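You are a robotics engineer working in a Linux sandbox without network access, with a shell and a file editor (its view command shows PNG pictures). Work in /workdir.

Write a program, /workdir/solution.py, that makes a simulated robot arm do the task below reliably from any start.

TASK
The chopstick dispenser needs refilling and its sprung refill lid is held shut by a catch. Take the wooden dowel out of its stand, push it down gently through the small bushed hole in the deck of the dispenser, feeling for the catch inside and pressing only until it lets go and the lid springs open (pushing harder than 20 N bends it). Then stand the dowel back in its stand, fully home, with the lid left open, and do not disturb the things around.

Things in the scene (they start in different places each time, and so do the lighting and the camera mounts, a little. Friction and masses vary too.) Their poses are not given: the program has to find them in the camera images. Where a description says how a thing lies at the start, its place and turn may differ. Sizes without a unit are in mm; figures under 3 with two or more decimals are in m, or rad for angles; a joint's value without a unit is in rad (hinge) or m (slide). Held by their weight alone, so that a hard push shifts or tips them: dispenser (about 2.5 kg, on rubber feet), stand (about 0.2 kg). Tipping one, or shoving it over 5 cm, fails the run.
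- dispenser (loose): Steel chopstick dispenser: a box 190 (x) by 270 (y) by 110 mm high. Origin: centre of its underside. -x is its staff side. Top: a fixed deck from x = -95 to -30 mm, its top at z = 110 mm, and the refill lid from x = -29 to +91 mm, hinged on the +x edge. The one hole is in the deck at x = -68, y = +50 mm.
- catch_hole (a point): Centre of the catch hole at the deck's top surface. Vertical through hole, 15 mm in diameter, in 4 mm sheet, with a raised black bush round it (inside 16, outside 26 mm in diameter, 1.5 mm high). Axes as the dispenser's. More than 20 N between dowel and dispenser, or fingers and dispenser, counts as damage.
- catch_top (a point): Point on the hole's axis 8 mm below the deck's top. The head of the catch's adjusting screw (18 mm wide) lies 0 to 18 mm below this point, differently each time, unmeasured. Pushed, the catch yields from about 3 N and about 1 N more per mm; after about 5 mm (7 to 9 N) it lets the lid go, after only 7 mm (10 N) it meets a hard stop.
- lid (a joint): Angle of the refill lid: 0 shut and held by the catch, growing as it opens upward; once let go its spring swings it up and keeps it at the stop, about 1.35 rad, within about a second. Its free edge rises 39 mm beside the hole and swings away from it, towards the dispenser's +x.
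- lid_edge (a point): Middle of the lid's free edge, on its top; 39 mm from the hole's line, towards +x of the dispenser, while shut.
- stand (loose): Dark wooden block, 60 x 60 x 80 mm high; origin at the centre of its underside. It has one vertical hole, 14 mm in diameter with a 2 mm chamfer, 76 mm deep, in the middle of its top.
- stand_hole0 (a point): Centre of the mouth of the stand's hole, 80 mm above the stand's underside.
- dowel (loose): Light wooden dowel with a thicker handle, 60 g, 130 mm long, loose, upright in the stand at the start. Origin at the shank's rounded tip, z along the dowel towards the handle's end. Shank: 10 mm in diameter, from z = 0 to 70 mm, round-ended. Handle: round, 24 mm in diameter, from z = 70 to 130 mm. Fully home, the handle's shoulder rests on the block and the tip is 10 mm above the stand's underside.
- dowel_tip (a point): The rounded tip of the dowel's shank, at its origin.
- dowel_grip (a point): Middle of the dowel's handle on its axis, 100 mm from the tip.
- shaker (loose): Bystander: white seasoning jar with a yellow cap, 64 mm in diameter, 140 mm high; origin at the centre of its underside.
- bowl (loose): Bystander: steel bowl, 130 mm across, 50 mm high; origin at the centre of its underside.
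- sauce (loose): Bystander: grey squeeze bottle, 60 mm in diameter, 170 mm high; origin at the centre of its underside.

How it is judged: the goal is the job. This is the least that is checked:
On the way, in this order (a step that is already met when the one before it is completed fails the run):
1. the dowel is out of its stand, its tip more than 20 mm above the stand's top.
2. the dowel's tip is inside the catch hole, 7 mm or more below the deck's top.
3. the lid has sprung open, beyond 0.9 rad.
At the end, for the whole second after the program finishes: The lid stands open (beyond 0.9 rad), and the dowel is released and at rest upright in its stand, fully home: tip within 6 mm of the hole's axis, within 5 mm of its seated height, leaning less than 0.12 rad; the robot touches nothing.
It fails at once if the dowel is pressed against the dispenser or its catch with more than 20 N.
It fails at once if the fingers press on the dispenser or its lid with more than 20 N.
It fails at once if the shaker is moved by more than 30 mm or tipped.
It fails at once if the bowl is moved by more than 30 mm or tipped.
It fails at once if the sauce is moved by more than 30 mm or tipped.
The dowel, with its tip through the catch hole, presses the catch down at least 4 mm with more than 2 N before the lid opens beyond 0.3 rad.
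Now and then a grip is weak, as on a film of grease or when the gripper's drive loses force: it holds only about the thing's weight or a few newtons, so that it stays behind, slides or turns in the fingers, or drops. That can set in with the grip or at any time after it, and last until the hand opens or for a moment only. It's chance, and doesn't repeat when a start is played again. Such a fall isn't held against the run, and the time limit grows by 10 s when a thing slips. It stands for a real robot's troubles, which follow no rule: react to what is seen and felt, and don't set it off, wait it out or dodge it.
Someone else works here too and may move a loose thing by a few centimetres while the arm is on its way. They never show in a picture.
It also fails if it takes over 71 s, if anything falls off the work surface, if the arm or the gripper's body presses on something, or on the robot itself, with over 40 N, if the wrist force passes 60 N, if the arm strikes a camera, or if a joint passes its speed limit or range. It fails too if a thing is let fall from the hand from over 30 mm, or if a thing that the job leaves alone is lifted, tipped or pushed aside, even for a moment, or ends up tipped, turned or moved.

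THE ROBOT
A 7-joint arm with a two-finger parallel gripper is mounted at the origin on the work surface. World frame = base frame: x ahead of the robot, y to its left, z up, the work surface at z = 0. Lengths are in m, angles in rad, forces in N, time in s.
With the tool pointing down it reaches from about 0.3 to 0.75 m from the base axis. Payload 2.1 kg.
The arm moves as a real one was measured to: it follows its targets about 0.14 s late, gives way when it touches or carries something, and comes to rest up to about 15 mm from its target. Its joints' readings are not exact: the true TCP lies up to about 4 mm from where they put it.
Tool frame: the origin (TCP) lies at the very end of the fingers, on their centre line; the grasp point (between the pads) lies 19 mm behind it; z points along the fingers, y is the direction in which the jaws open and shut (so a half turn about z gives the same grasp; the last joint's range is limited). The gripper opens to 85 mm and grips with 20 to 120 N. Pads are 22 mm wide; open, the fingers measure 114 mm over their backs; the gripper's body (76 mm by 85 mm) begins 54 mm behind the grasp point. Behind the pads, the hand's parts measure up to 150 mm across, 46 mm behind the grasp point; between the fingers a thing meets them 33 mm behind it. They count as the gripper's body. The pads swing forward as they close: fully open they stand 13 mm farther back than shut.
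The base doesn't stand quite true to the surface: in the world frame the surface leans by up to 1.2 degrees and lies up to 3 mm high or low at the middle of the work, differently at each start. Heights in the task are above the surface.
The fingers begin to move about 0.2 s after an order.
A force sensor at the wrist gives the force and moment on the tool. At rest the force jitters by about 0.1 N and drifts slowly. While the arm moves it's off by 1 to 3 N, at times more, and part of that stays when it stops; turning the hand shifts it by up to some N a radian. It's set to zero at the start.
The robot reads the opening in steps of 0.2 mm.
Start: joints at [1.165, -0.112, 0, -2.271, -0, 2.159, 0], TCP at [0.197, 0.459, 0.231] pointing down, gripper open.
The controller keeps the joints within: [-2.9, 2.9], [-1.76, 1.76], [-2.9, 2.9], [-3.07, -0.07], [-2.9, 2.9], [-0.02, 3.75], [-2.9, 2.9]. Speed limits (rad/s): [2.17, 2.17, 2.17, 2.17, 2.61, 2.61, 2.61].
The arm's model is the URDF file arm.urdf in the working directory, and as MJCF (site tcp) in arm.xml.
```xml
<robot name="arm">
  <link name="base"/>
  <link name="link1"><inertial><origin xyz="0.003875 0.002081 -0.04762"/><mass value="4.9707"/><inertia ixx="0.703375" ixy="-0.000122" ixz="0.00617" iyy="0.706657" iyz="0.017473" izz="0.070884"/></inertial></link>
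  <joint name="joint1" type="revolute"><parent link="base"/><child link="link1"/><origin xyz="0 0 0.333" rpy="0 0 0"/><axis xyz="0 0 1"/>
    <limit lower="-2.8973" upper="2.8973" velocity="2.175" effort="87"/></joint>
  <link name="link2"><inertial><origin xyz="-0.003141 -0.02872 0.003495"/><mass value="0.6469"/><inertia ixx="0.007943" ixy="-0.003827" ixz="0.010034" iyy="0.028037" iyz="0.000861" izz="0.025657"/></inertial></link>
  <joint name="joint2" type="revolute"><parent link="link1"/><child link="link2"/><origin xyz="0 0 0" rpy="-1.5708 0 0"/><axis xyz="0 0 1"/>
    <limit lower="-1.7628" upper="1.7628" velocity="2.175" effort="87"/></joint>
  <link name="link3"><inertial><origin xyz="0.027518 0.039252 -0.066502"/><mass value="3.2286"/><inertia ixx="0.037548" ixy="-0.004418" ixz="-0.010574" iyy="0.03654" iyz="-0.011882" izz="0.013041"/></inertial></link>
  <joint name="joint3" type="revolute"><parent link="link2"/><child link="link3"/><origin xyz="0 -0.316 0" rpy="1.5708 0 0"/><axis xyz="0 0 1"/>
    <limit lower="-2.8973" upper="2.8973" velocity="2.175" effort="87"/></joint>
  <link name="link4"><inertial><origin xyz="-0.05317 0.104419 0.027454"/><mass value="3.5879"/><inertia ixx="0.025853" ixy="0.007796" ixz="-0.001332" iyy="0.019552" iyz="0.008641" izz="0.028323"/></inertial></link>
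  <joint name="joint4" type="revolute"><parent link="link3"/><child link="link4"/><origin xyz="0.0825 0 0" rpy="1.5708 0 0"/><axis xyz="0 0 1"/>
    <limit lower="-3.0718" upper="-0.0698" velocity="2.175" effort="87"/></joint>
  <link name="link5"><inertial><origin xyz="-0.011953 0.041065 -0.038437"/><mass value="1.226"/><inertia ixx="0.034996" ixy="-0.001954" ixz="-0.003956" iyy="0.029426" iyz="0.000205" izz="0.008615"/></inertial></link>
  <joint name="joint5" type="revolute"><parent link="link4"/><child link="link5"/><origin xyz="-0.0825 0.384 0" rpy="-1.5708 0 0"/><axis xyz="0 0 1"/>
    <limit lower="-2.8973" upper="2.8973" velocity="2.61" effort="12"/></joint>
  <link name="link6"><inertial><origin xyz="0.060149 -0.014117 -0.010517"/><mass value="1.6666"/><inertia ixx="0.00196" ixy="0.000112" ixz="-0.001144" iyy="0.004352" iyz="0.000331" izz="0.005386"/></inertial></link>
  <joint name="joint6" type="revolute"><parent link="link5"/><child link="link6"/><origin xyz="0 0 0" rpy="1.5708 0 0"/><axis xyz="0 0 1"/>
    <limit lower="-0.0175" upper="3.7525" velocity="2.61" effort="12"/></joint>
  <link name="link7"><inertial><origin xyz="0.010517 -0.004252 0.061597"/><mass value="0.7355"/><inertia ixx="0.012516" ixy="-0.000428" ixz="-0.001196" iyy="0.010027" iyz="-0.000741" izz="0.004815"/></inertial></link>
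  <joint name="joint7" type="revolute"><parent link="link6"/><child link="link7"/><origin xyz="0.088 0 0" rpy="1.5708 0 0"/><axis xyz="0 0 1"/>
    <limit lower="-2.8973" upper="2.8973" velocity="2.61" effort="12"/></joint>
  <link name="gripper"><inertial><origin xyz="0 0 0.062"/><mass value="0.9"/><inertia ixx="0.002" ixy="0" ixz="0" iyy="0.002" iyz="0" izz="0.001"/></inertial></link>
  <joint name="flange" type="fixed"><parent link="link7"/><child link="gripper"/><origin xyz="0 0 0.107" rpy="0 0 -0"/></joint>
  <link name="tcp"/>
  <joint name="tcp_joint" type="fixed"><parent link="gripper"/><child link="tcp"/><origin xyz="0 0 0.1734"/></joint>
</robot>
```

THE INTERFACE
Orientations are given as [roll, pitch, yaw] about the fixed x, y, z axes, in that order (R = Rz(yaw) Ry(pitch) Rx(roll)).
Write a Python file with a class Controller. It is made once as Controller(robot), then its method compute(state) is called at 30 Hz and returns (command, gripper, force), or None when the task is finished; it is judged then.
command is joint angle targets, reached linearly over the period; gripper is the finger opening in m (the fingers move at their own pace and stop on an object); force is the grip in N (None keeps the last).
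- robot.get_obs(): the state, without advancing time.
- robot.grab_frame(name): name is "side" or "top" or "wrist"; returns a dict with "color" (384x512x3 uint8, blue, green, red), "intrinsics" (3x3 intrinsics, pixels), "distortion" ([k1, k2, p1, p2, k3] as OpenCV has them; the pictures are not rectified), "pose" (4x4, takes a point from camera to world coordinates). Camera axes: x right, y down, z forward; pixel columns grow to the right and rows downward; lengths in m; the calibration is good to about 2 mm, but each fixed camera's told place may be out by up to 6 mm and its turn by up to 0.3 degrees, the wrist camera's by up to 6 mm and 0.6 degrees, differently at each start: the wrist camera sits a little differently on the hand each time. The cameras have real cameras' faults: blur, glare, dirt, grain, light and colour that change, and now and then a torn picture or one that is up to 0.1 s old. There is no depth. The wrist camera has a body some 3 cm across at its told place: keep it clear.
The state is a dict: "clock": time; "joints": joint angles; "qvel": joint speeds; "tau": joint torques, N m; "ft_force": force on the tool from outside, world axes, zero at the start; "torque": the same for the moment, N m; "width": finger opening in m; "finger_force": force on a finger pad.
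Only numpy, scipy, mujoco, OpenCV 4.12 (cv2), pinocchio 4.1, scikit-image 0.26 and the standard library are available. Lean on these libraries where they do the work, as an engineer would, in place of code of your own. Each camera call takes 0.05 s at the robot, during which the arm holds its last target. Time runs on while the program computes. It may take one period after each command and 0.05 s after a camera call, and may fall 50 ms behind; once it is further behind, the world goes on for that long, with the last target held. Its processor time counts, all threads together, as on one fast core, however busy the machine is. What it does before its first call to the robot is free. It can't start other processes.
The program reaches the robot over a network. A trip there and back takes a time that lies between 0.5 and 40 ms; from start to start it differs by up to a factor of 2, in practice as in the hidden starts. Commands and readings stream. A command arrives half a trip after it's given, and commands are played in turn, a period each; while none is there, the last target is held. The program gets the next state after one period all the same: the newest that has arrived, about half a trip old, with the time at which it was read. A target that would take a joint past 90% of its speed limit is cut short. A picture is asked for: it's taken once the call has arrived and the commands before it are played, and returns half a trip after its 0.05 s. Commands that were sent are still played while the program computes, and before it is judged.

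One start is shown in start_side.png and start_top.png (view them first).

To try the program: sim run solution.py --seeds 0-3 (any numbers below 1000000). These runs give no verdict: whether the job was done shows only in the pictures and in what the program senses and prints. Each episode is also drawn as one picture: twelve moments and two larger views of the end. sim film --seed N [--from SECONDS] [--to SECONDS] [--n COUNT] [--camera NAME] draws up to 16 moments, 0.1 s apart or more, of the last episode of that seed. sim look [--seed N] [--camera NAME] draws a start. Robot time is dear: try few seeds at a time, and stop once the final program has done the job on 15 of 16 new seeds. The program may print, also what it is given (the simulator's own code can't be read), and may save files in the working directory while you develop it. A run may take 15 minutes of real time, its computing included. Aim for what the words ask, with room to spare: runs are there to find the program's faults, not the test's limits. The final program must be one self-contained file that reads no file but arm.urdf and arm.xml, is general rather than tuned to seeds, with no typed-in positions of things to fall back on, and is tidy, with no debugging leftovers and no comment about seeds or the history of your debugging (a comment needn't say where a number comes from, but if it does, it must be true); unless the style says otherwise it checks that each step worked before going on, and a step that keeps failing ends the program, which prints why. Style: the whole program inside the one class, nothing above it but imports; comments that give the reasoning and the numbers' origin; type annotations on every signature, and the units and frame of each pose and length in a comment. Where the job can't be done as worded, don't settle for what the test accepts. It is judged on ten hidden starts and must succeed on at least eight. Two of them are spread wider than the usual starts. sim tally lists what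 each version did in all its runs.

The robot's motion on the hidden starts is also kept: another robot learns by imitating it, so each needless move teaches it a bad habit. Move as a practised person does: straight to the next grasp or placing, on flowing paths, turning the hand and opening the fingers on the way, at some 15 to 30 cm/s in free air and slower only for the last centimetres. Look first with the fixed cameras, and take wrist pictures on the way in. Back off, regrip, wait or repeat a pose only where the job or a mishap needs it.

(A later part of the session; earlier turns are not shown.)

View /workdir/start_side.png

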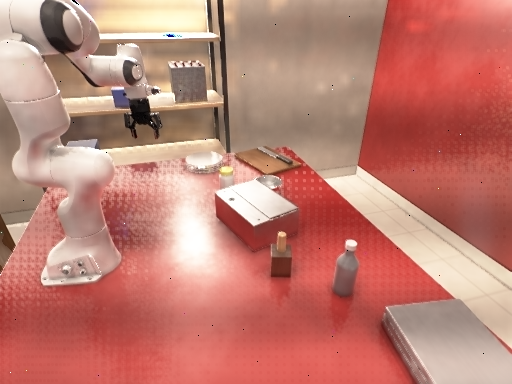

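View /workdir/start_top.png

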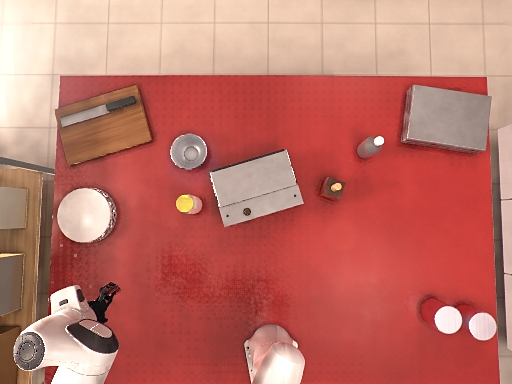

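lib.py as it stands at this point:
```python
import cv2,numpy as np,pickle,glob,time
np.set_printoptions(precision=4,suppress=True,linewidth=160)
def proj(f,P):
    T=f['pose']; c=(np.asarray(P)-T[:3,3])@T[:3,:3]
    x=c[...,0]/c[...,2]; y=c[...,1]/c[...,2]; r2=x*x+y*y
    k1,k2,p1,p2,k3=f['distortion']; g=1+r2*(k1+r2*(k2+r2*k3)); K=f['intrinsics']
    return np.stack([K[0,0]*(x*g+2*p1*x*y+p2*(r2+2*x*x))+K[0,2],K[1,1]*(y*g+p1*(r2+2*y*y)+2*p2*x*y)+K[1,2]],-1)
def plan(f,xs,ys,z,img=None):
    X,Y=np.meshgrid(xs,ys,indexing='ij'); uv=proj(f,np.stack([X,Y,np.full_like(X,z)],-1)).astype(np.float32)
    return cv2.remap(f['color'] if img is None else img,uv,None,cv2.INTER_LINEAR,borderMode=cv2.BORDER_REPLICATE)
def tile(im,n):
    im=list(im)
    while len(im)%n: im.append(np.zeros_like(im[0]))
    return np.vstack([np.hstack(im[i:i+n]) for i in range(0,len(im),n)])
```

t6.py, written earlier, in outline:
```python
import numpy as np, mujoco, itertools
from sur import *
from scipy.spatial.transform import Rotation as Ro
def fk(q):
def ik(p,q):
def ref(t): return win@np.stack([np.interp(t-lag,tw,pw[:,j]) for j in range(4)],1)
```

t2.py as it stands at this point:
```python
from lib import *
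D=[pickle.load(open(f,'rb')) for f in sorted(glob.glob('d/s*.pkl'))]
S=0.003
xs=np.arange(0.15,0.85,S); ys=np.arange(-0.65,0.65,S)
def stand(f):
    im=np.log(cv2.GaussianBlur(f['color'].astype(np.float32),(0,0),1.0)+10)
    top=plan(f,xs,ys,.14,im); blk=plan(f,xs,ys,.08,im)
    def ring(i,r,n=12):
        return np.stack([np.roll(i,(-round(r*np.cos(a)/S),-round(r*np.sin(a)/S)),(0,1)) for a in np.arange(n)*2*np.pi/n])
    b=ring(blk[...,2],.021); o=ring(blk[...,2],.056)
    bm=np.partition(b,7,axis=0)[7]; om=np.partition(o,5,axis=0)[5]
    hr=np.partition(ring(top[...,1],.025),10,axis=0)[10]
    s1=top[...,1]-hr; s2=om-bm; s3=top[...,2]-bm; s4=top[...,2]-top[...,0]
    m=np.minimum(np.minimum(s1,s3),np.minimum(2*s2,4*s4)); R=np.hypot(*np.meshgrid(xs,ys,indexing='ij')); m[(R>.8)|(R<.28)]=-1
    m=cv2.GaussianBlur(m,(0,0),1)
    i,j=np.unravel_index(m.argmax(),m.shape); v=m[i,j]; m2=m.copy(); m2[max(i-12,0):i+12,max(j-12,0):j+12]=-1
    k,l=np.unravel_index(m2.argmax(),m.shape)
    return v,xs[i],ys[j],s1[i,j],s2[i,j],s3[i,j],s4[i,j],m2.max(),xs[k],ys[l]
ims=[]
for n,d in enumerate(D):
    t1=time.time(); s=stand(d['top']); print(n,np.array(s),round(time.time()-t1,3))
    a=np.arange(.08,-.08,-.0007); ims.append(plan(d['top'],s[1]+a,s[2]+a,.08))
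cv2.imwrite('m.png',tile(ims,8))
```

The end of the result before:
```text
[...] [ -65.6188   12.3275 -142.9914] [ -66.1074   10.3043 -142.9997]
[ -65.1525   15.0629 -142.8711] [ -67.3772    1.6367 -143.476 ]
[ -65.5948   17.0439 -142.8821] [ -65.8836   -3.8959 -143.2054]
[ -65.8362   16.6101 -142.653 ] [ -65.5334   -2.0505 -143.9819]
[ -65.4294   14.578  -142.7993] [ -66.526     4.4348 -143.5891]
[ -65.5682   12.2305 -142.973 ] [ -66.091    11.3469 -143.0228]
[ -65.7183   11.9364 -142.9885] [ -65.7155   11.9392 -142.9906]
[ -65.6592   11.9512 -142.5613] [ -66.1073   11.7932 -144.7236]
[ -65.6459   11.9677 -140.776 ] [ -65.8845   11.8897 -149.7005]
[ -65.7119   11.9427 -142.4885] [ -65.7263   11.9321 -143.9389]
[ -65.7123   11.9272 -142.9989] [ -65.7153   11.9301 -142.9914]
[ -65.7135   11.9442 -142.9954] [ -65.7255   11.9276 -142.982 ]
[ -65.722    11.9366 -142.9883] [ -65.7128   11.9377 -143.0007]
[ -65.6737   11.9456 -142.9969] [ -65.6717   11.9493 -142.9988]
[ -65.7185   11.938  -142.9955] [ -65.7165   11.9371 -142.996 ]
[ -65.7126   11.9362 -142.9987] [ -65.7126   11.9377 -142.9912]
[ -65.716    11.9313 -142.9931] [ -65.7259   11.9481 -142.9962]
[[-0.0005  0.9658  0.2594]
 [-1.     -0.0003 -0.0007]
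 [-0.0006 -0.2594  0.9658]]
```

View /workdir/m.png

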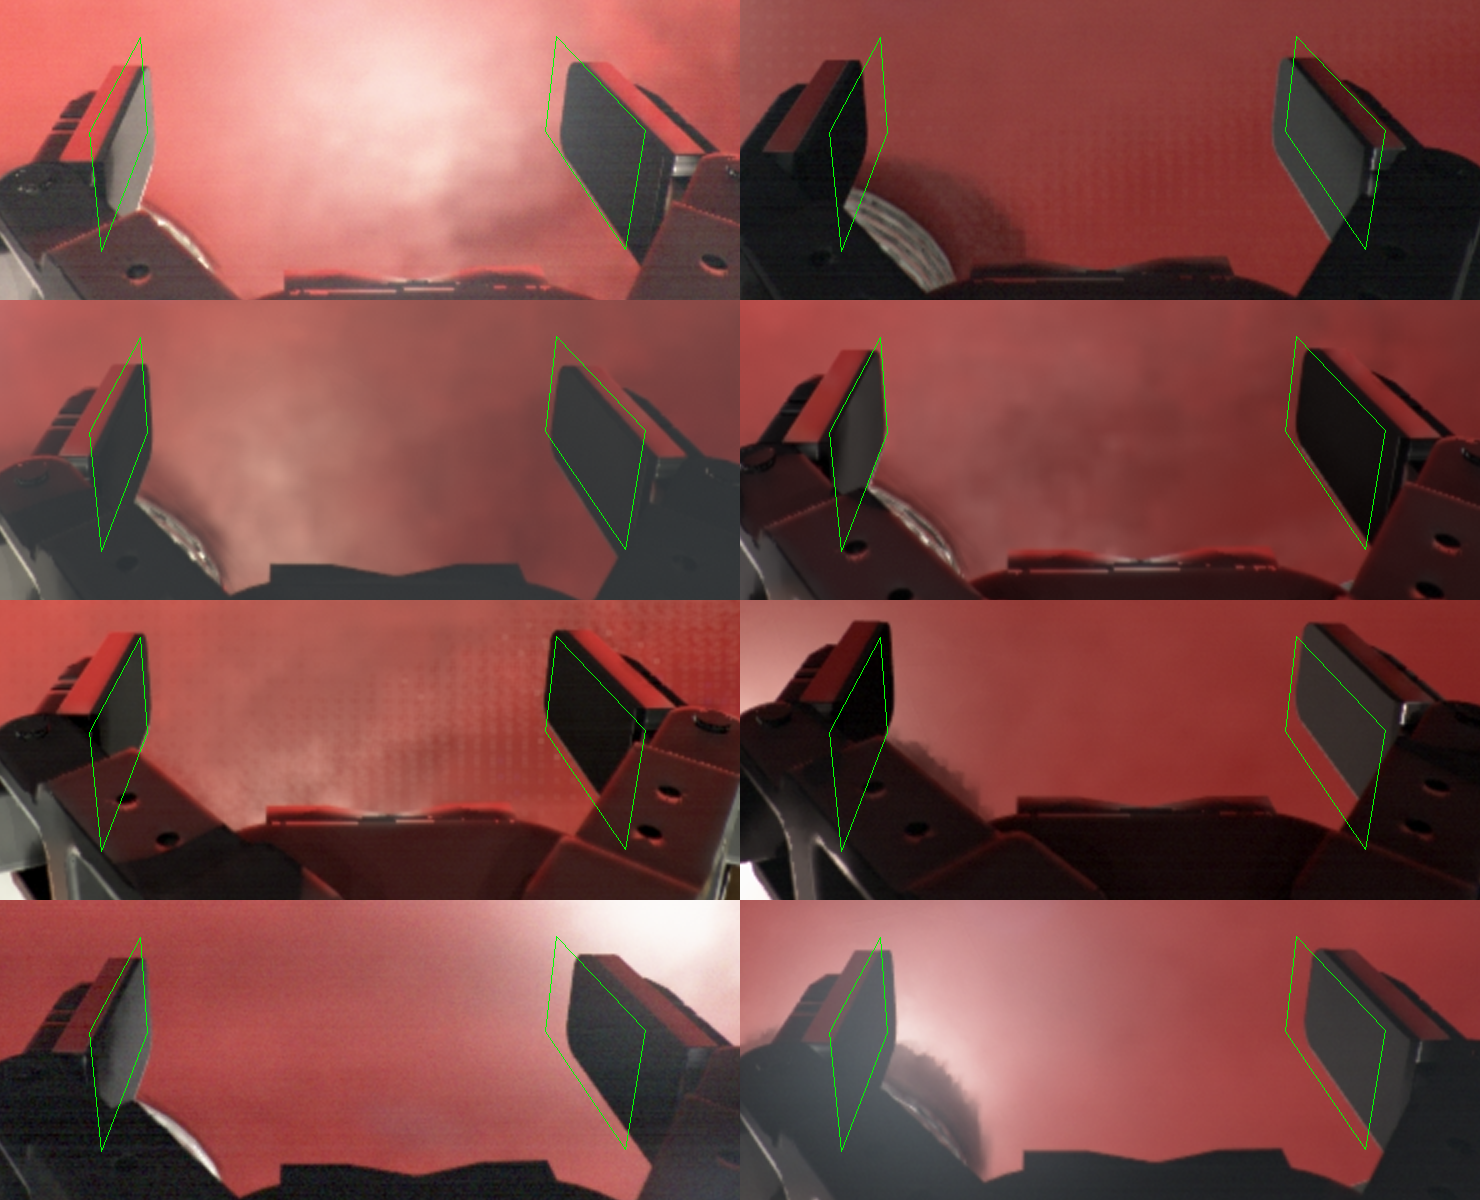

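```bash
cd /workdir; cat > vis.py <<'E'
from lib import *
from scipy.optimize import least_squares
from scipy.spatial.transform import Rotation as Ro
def chop(P,n):
    P=np.asarray(P,float); o=[]
    for a,b in zip(P[:-1],P[1:]):
        l=np.linspace(a,b,n+1); o.append(np.stack([l[:-1],l[1:]],1))
    return np.concatenate(o)
def fit(img,outline,x0,sig,reaches):
    """outline(x)-> (N,2,2) px; brighter on the left of travel as seen in the picture"""
    x0=np.asarray(x0,float); sig=np.asarray(sig); z=np.zeros(len(x0))
    for reach in reaches:
        s=outline(x0+z*sig); t=s[:,1]-s[:,0]; n=np.c_[t[:,1],-t[:,0]]/np.linalg.norm(t,axis=1)[:,None]
        off=np.arange(-reach-1,reach+1.01,.5)
        g=s[:,None,None,0]+np.array([1/6,.5,5/6])[None,:,None,None]*t[:,None,None]+off[None,None,:,None]*n[:,None,None]
        pr=cv2.remap(img,g.reshape(-1,len(off),2).astype(np.float32),None,cv2.INTER_LINEAR,borderMode=cv2.BORDER_REPLICATE).reshape(len(s),3,-1).mean(1)
        sl=pr[:,4:]-pr[:,:-4]; o=off[2:-2]
        k=(sl*np.exp(-.5*(o/reach)**2)).argmax(1); pk=sl[np.arange(len(s)),k]
        w=np.clip(sl-.6*pk[:,None],0,None)*(abs(o-o[k][:,None])<=2)+1e-9*(o==o[k][:,None])
        hit=s.mean(1)+n*((w@o)/w.sum(1))[:,None]
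        wt=np.clip(pk/(0.6*np.percentile(pk,70)+1e-6),0,1)
        def res(z):
            q=outline(x0+z*sig); r=((q.mean(1)-hit)*n).sum(1)
            sc=max(.7,reach/4)
            return np.r_[wt*r/np.sqrt(1+(r/sc)**2/2)/.7,z]
        z=least_squares(res,z,method='lm',max_nfev=6*(len(z)+1),xtol=1e-3,ftol=1e-3).x
    r=((outline(x0+z*sig).mean(1)-hit)*n).sum(1)
    return x0+z*sig,np.mean((abs(r)<1.2)&(wt>.3)),np.median(pk)
def draw(im,s,k=3,c=(0,255,0)):
    for a,b in s: cv2.line(im,tuple(((a+.5)*k).astype(int)),tuple(((b+.5)*k).astype(int)),c,1)
E
cat > t8.py <<'E'
from vis import *
from t6 import fk
np.set_printoptions(precision=2,suppress=True,linewidth=160)
D=[pickle.load(open(f,'rb')) for f in sorted(glob.glob('d/s*.pkl'))]
ims=[];X=[]
for d in D:
    p,R,_=fk(d['st']['joints']); f=d['wrist']; T=np.eye(4); T[:3,:3]=R; T[:3,3]=p; M=np.linalg.inv(T)@f['pose']
    c=cv2.GaussianBlur(f['color'].astype(np.float32),(0,0),.8); img=c[...,2]-.7*c[...,1]
    segs=[]
    for s in (-1,1):
        y=s*.0427; zz=-.013
        e=np.concatenate([chop([[-.011,y,zz-.033],[-.011,y,zz-.004]],6),chop([[-.008,y,zz],[.008,y,zz]],5),chop([[.011,y,zz-.004],[.011,y,zz-.022]],4)])
        e[:6,:,1]+=s*.0012
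        segs.append(e if s<0 else e[:,::-1])
    segs=np.concatenate(segs)
    def out(x):
        m=M.copy(); m[:3,3]+=x[:3]; m[:3,:3]=Ro.from_rotvec(x[3:]).as_matrix()@m[:3,:3]
        return proj(dict(f,pose=m),segs)
    t=time.time()
    x,q,c_=fit(img,out,np.zeros(6),[.004]*3+[.005]*3,(24,12,5,3)); X.append(x)
    print(x*1e3,q,c_,time.time()-t)
    im=cv2.resize(f['color'],None,fx=3,fy=3,interpolation=cv2.INTER_CUBIC); draw(im,out(x))
    ims.append(np.hstack([im[690:1020,380:620],im[690:1020,1130:1380]]))
print(np.mean(X,0)*1e3,np.std(X,0)*1e3)
cv2.imwrite('m.png',tile(ims,4))
E
python t8.py
```

View /workdir/m.png

```text
[ 3.27  0.78  0.04  0.58 -0.08  0.25] 0.3333333333333333 3.9493027 0.015625476837158203
[-1.64  1.42 -0.08  0.2  -1.03  0.42] 0.36666666666666664 0.61758566 0.01719832420349121
[ 1.83 -0.5   0.03 -0.15  0.11  0.  ] 0.3333333333333333 1.3538952 0.01477503776550293
[ 2.98  2.68 38.68 -2.49 -3.23 -0.93] 0.26666666666666666 1.0589056 0.015055418014526367
[ 7.14 -0.9   3.59  0.89  0.57  0.63] 0.36666666666666664 0.62564325 0.01826167106628418
[-3.33 -8.93 -4.65  0.94  0.19 -2.02] 0.23333333333333334 0.88175297 0.011876344680786133
[-3.68 -5.17  4.16  1.22 -1.24 -0.21] 0.23333333333333334 1.1318436 0.014103412628173828
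[ 2.   -1.2   0.06  0.24  0.54 -0.09] 0.3 0.21815443 0.010842323303222656
[-1.77  3.61 31.41 -3.92 -3.09 -0.38] 0.23333333333333334 0.39906502 0.015454530715942383
[-7.98 -2.52 13.32 -1.89 -2.8  -0.75] 0.26666666666666666 0.18352795 0.017214298248291016
[-7.88 -2.04 -2.54  0.71 -1.31  0.14] 0.3333333333333333 0.21390939 0.017712116241455078
[-3.    1.85 16.31 -3.13 -1.81 -1.08] 0.23333333333333334 0.48885727 0.019602060317993164
[-2.02 -3.18  4.83  0.77 -1.02  0.15] 0.23333333333333334 0.38515925 0.010858774185180664
[ 1.88  0.07  0.01 -0.33 -0.13  0.16] 0.3333333333333333 5.604889 0.015294790267944336
[-1.9   3.67 10.86 -1.37 -2.11 -0.46] 0.23333333333333334 0.14638329 0.01429295539855957
[-0.33 -1.92  0.05  0.86 -0.68 -0.32] 0.3333333333333333 1.400732 0.017896652221679688
[-0.9  -0.77  7.25 -0.43 -1.07 -0.28] [ 3.88  3.2  11.95  1.57  1.22  0.64]
```

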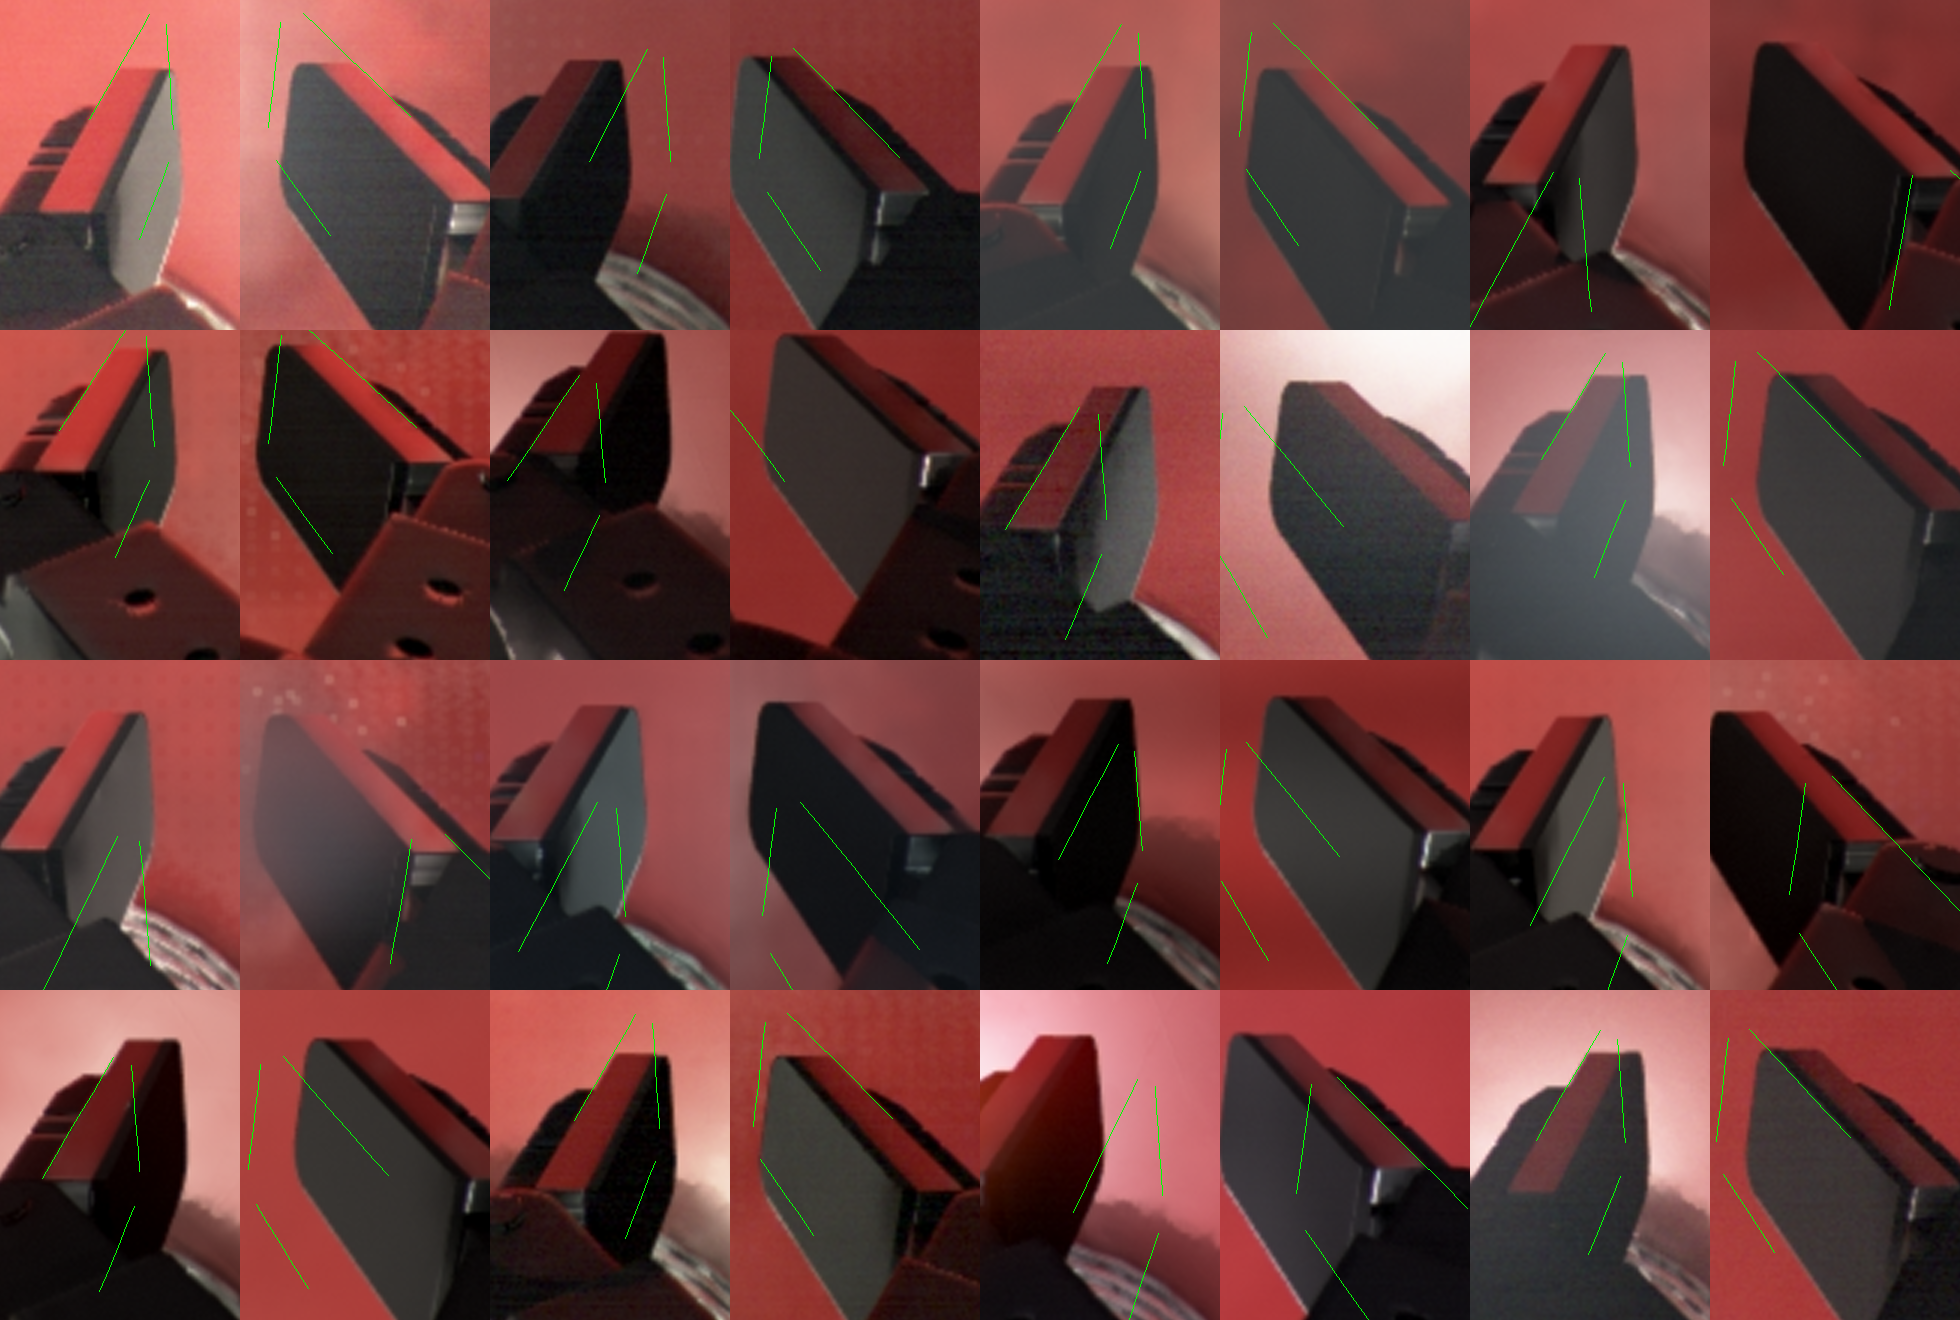

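```bash
cd /workdir; sed -i 's/e if s<0 else/e if s>0 else/' t8.py; python t8.py
```

View /workdir/m.png

```text
[-2.71  2.64  2.54  4.99 -1.21  3.12] 1.0 55.29106 0.009336233139038086
[-1.76 -3.48  1.76  2.99 -1.2   1.54] 1.0 34.240936 0.009626626968383789
[-3.85  0.76  0.02 -3.85 -1.22 -2.88] 1.0 37.022305 0.008217573165893555
[ 0.73  0.8   3.41  2.91 -0.6   1.  ] 0.9666666666666667 43.14059 0.0077037811279296875
[ 1.56  0.55 -3.58  2.6   0.23  2.82] 0.9333333333333333 58.168877 0.007469892501831055
[ 4.31  1.71 -1.38 -0.52  0.96 -1.3 ] 0.9333333333333333 39.311142 0.008468866348266602
[ 0.42  2.07  5.01  0.59 -1.41  1.93] 1.0 45.139904 0.00977945327758789
[ 0.48  2.52  2.52 -1.46 -0.23 -1.13] 0.9666666666666667 27.738071 0.011626720428466797
[-0.89 -1.99  1.8  -2.9  -1.13 -3.09] 1.0 33.788292 0.008146047592163086
[ 0.37 -1.4   2.34  0.53 -0.77  2.11] 1.0 39.705757 0.008335590362548828
[ 2.22  0.05  4.66  1.9  -0.1  -0.04] 0.9666666666666667 32.95639 0.007465839385986328
[-2.93 -3.18 -2.06  2.61 -0.54  1.36] 1.0 47.39598 0.009150266647338867
[ 0.14  2.8   3.7  -3.93  0.19 -1.38] 0.9666666666666667 42.552826 0.007631540298461914
[-4.23  1.57 -0.83 -3.46 -0.73 -1.94] 0.9666666666666667 43.599922 0.006905078887939453
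[ 1.56 -4.93  4.59  0.74 -0.61 -1.94] 0.5 14.481355 0.012407302856445312
[-2.11  1.79  1.94  1.48 -0.75  0.7 ] 0.9666666666666667 33.079815 0.008004426956176758
[-0.42  0.14  1.65  0.33 -0.57  0.05] [2.28 2.34 2.47 2.67 0.63 1.97]
```

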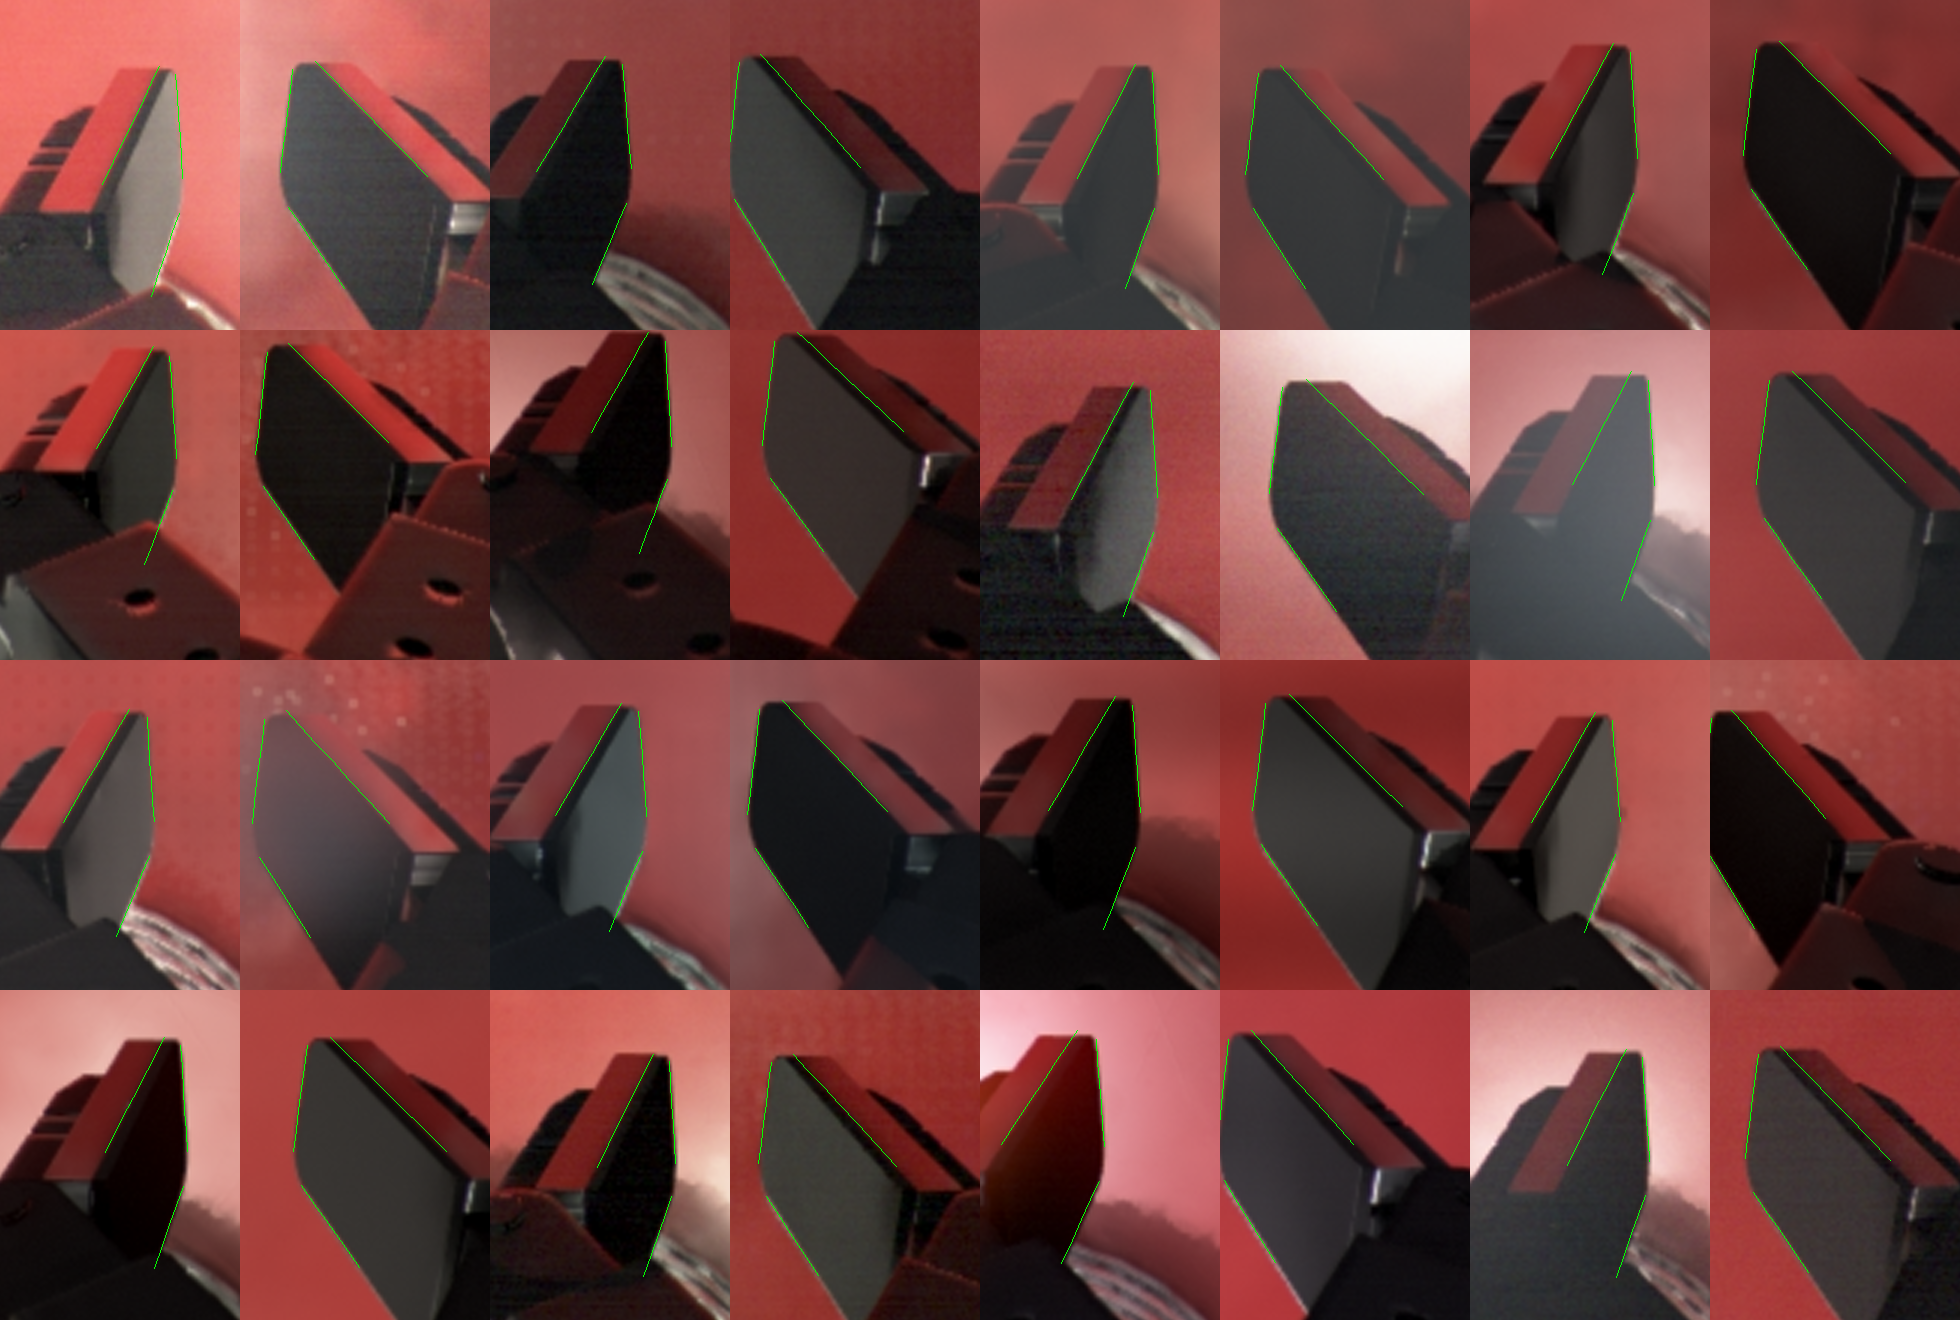

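```bash
cd /workdir; mkdir -p d/top; for s in $(seq 100 179); do f=$(sim look --seed $s --camera top | awk '{print $2}'); mv $f d/top/$s.png; done; ls d/top | wc -l
cat > t2.py <<'E'
from lib import *
D=[pickle.load(open(f,'rb'))['top'] for f in sorted(glob.glob('d/s*.pkl'))]
P=D[0]['pose'].copy(); P[:3,3]=np.mean([d['pose'][:3,3] for d in D],0)
D+=[dict(D[0],pose=P,color=cv2.imread(f)) for f in sorted(glob.glob('d/top/*.png'))]
S=0.003
xs=np.arange(0.15,0.85,S); ys=np.arange(-0.65,0.65,S)
def disp(f):
    S=.004; xs=np.arange(0.15,0.95,S); ys=np.arange(-0.65,0.65,S)
    g=plan(f,xs,ys,0.11)[...,1].astype(np.float32); g=np.log(g+20)
    a=np.arange(-46,47)*S; X,Y=np.meshgrid(a,a,indexing='ij'); best=(-1,)
    for yaw in np.arange(-1.2,1.21,0.08):
        u=np.cos(yaw)*X+np.sin(yaw)*Y; v=-np.sin(yaw)*X+np.cos(yaw)*Y
        d=np.maximum(abs(u)-.095,abs(v)-.135)
        t=np.where(d<0,1.,-1.)*(abs(d)<0.014); t-=(abs(d)<0.014)*t.sum()/(abs(d)<.014).sum()
        r=np.hypot(u+.068,v-.05); b=np.where(r<.013,-1.,0.)+np.where((r>.015)&(r<.024),1.,0)*(r<.013).sum()/((r>.015)&(r<.024)).sum()
        t=t/np.abs(t).sum()+b/np.abs(b).sum()*0.5
        m=cv2.filter2D(g,-1,t.astype(np.float32)); i,j=np.unravel_index(m.argmax(),m.shape)
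        if m[i,j]>best[0]: best=(m[i,j],xs[i],ys[j],yaw)
    return best
def stand(f,b):
    im=np.log(cv2.GaussianBlur(f['color'].astype(np.float32),(0,0),1.0)+10)
    a=np.linspace(-.05,.05,9); w=np.median(plan(f,b[1]+a,b[2]+a,.11,im),axis=(0,1)); im=im-w.astype(np.float32)
    top=plan(f,xs,ys,.14,im); blk=plan(f,xs,ys,.08,im)
    def ring(i,r,k,n=12):
        return np.partition(np.stack([np.roll(i,(-round(r*np.cos(a)/S),-round(r*np.sin(a)/S)),(0,1)) for a in np.arange(n)*2*np.pi/n]),k,axis=0)[k]
    red=blk[...,2]-blk[...,1]
    s1=top[...,1]-ring(top[...,1],.025,10)
    s2=ring(red,.056,5)-ring(red,.022,7)
    s3=top[...,2]-ring(blk[...,2],.022,7)
    s4=top[...,2]-top[...,0]+ring(blk[...,2]-blk[...,0],.022,3)
    m=np.prod(np.clip([s1,s2,s3,s4],0,.7),0)**.25
    R=np.hypot(*np.meshgrid(xs,ys,indexing='ij')); m[(R>.8)|(R<.28)]=0
    m=cv2.GaussianBlur(m,(0,0),1)
    i,j=np.unravel_index(m.argmax(),m.shape); v=m[i,j]; m2=m.copy(); m2[max(i-12,0):i+12,max(j-12,0):j+12]=-1
    k,l=np.unravel_index(m2.argmax(),m.shape)
    return v,xs[i],ys[j],s1[i,j],s2[i,j],s3[i,j],s4[i,j],m2.max(),xs[k],ys[l],s1[k,l],s2[k,l],s3[k,l],s4[k,l]
ims=[];A=[]
np.set_printoptions(precision=2)
for n,d in enumerate(D):
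    b=disp(d); s=stand(d,b); A.append(np.r_[b,s])
    if s[7]>.6*s[0] or b[0]<.45: print(n,np.array(b),np.array(s))
    a=np.arange(.08,-.08,-.002); ims.append(np.hstack([plan(d,s[1]+a,s[2]+a,.08),plan(d,b[1]+a*2.2,b[2]+a*2.2,.11)]))
print(np.min(A,0),np.max(A,0),sep='\n')
cv2.imwrite('m.png',tile(ims,10))
E
python t2.py
```

View /workdir/m.png

```text
80
8 [ 0.73  0.61 -0.05  0.16] [ 0.64  0.44  0.21  1.26  0.51  0.92  1.29  0.43  0.63 -0.36  0.74  1.03  0.5   0.14]
12 [ 0.7   0.59 -0.02 -0.16] [ 0.65  0.53 -0.23  0.92  0.54  0.74  1.12  0.4   0.7  -0.34  0.88  0.88  0.68  0.08]
14 [ 0.82  0.55 -0.04 -0.32] [ 0.65  0.41  0.26  0.95  0.54  0.85  1.05  0.39  0.7  -0.33  0.8   1.02  0.59  0.09]
20 [ 0.81  0.58  0.09 -0.24] [ 0.51  0.56  0.4   0.61  0.33  0.57  0.83  0.44  0.65 -0.31  0.76  1.2   0.63  0.11]
22 [0.92 0.59 0.07 0.  ] [ 0.61  0.49  0.4   0.83  0.41  0.85  1.09  0.37  0.71 -0.35  0.73  0.9   0.71  0.17]
24 [ 0.73  0.52 -0.05 -0.16] [ 0.65  0.52 -0.33  1.2   0.57  1.02  1.2   0.42  0.71 -0.34  0.82  0.82  0.69  0.09]
25 [ 0.73  0.55  0.06 -0.16] [ 0.54  0.43  0.32  0.83  0.49  0.48  0.55  0.42  0.69 -0.34  0.93  0.91  0.56  0.12]
31 [ 0.57  0.58 -0.01  0.24] [ 0.59  0.41 -0.3   0.92  0.39  0.85  0.84  0.41  0.71 -0.33  0.73  0.74  0.63  0.1 ]
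32 [ 0.44  0.57 -0.01  0.32] [ 0.42  0.52 -0.23  0.56  0.26  0.51  0.49  0.09  0.18 -0.52  0.05  0.12  0.28  0.14]
36 [ 0.62  0.58 -0.14  0.16] [ 0.48  0.39  0.42  0.53  0.21  0.71  0.76  0.33  0.66 -0.35  0.67  0.85  0.57  0.06]
38 [ 0.64  0.61 -0.06 -0.16] [ 0.62  0.61  0.31  0.76  0.47  0.73  0.8   0.38  0.7  -0.33  0.84  1.05  0.73  0.06]
39 [ 0.62  0.55  0.03 -0.24] [ 0.49  0.62 -0.18  0.64  0.32  0.51  0.9   0.45  0.66 -0.36  0.87  0.79  0.58  0.16]
40 [0.82 0.61 0.11 0.16] [ 0.49  0.42  0.44  0.74  0.31  0.61  0.51  0.32  0.64 -0.33  0.65  0.89  0.48  0.05]
41 [ 0.5   0.57 -0.02 -0.24] [ 0.61  0.58 -0.24  0.85  0.43  0.79  0.87  0.38  0.65 -0.33  0.79  0.69  0.64  0.07]
43 [0.68 0.62 0.06 0.24] [ 0.66  0.4   0.24  1.21  0.55  1.01  0.98  0.45  0.69 -0.33  0.89  0.78  0.63  0.13]
44 [ 0.74  0.6   0.02 -0.08] [ 0.66  0.56  0.39  0.72  0.64  0.68  1.03  0.42  0.7  -0.3   0.88  0.93  0.72  0.1 ]
45 [ 0.53  0.53 -0.02  0.32] [ 0.59  0.49 -0.35  0.79  0.44  0.63  1.1   0.43  0.7  -0.34  0.76  0.78  0.68  0.11]
49 [0.61 0.57 0.05 0.08] [ 0.68  0.53 -0.2   1.08  0.62  0.91  1.03  0.42  0.68 -0.38  0.84  0.85  0.68  0.1 ]
60 [ 0.74  0.62  0.01 -0.24] [ 0.7   0.55 -0.19  1.28  0.89  0.99  1.25  0.45  0.64 -0.36  0.84  1.16  0.58  0.15]
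61 [ 0.73  0.49 -0.07 -0.16] [ 0.65  0.33 -0.28  1.14  0.55  0.86  1.2   0.42  0.67 -0.36  0.74  0.81  0.58  0.12]
63 [ 0.79  0.61 -0.05  0.  ] [ 0.66  0.44  0.21  1.03  0.56  0.77  0.99  0.44  0.66 -0.36  0.81  0.91  0.51  0.14]
66 [ 0.47  0.63  0.09 -0.16] [ 0.49  0.53  0.42  0.62  0.28  0.66  0.55  0.31  0.65 -0.3   0.52  0.51  0.42  0.09]
67 [ 0.56  0.6  -0.09  0.08] [ 0.63  0.57  0.22  0.86  0.49  0.9   0.98  0.42  0.63 -0.37  0.89  0.72  0.75  0.1 ]
69 [0.71 0.59 0.03 0.24] [ 0.67  0.59 -0.35  1.01  0.61  0.87  1.47  0.47  0.7  -0.32  0.76  0.89  0.68  0.15]
71 [0.92 0.49 0.15 0.08] [ 0.69  0.39 -0.35  1.05  0.74  0.87  1.27  0.45  0.68 -0.32  0.86  0.85  0.73  0.12]
72 [ 0.39  0.49 -0.03 -0.24] [ 0.64  0.43 -0.4   0.82  0.56  0.92  1.07  0.41  0.65 -0.38  0.7   0.75  0.56  0.1 ]
77 [ 0.53  0.61  0.02 -0.16] [ 0.62  0.44 -0.28  1.06  0.46  1.01  1.17  0.51  0.65 -0.32  0.87  0.79  0.77  0.2 ]
78 [ 0.68  0.6  -0.1   0.16] [ 0.66  0.41  0.29  0.85  0.61  0.75  1.09  0.44  0.66 -0.33  0.65  0.96  0.53  0.16]
81 [ 0.56  0.63 -0.02  0.32] [ 0.62  0.51 -0.37  0.96  0.48  0.88  0.89  0.41  0.68 -0.33  0.72  0.74  0.64  0.1 ]
82 [ 0.74  0.6  -0.05 -0.24] [ 0.65  0.47  0.4   1.01  0.56  0.78  1.14  0.41  0.68 -0.33  0.88  1.01  0.76  0.12]
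86 [0.47 0.59 0.13 0.32] [ 0.44  0.68 -0.36  0.78  0.64  0.63  0.14  0.36  0.49  0.32  0.49  0.28  0.39  0.34]
93 [0.44 0.58 0.01 0.  ] [ 0.6   0.47  0.33  0.7   0.44  0.82  0.63  0.42  0.65 -0.36  0.65  0.65  0.58  0.13]
[ 0.39  0.47 -0.15 -0.4   0.15  0.32 -0.41  0.27  0.21  0.14  0.1   0.03  0.15 -0.53  0.03  0.03  0.02  0.02]
[0.92 0.65 0.16 0.32 0.7  0.68 0.44 1.28 0.89 1.11 1.57 0.51 0.73 0.62 0.93 1.2  0.97 1.66]
```

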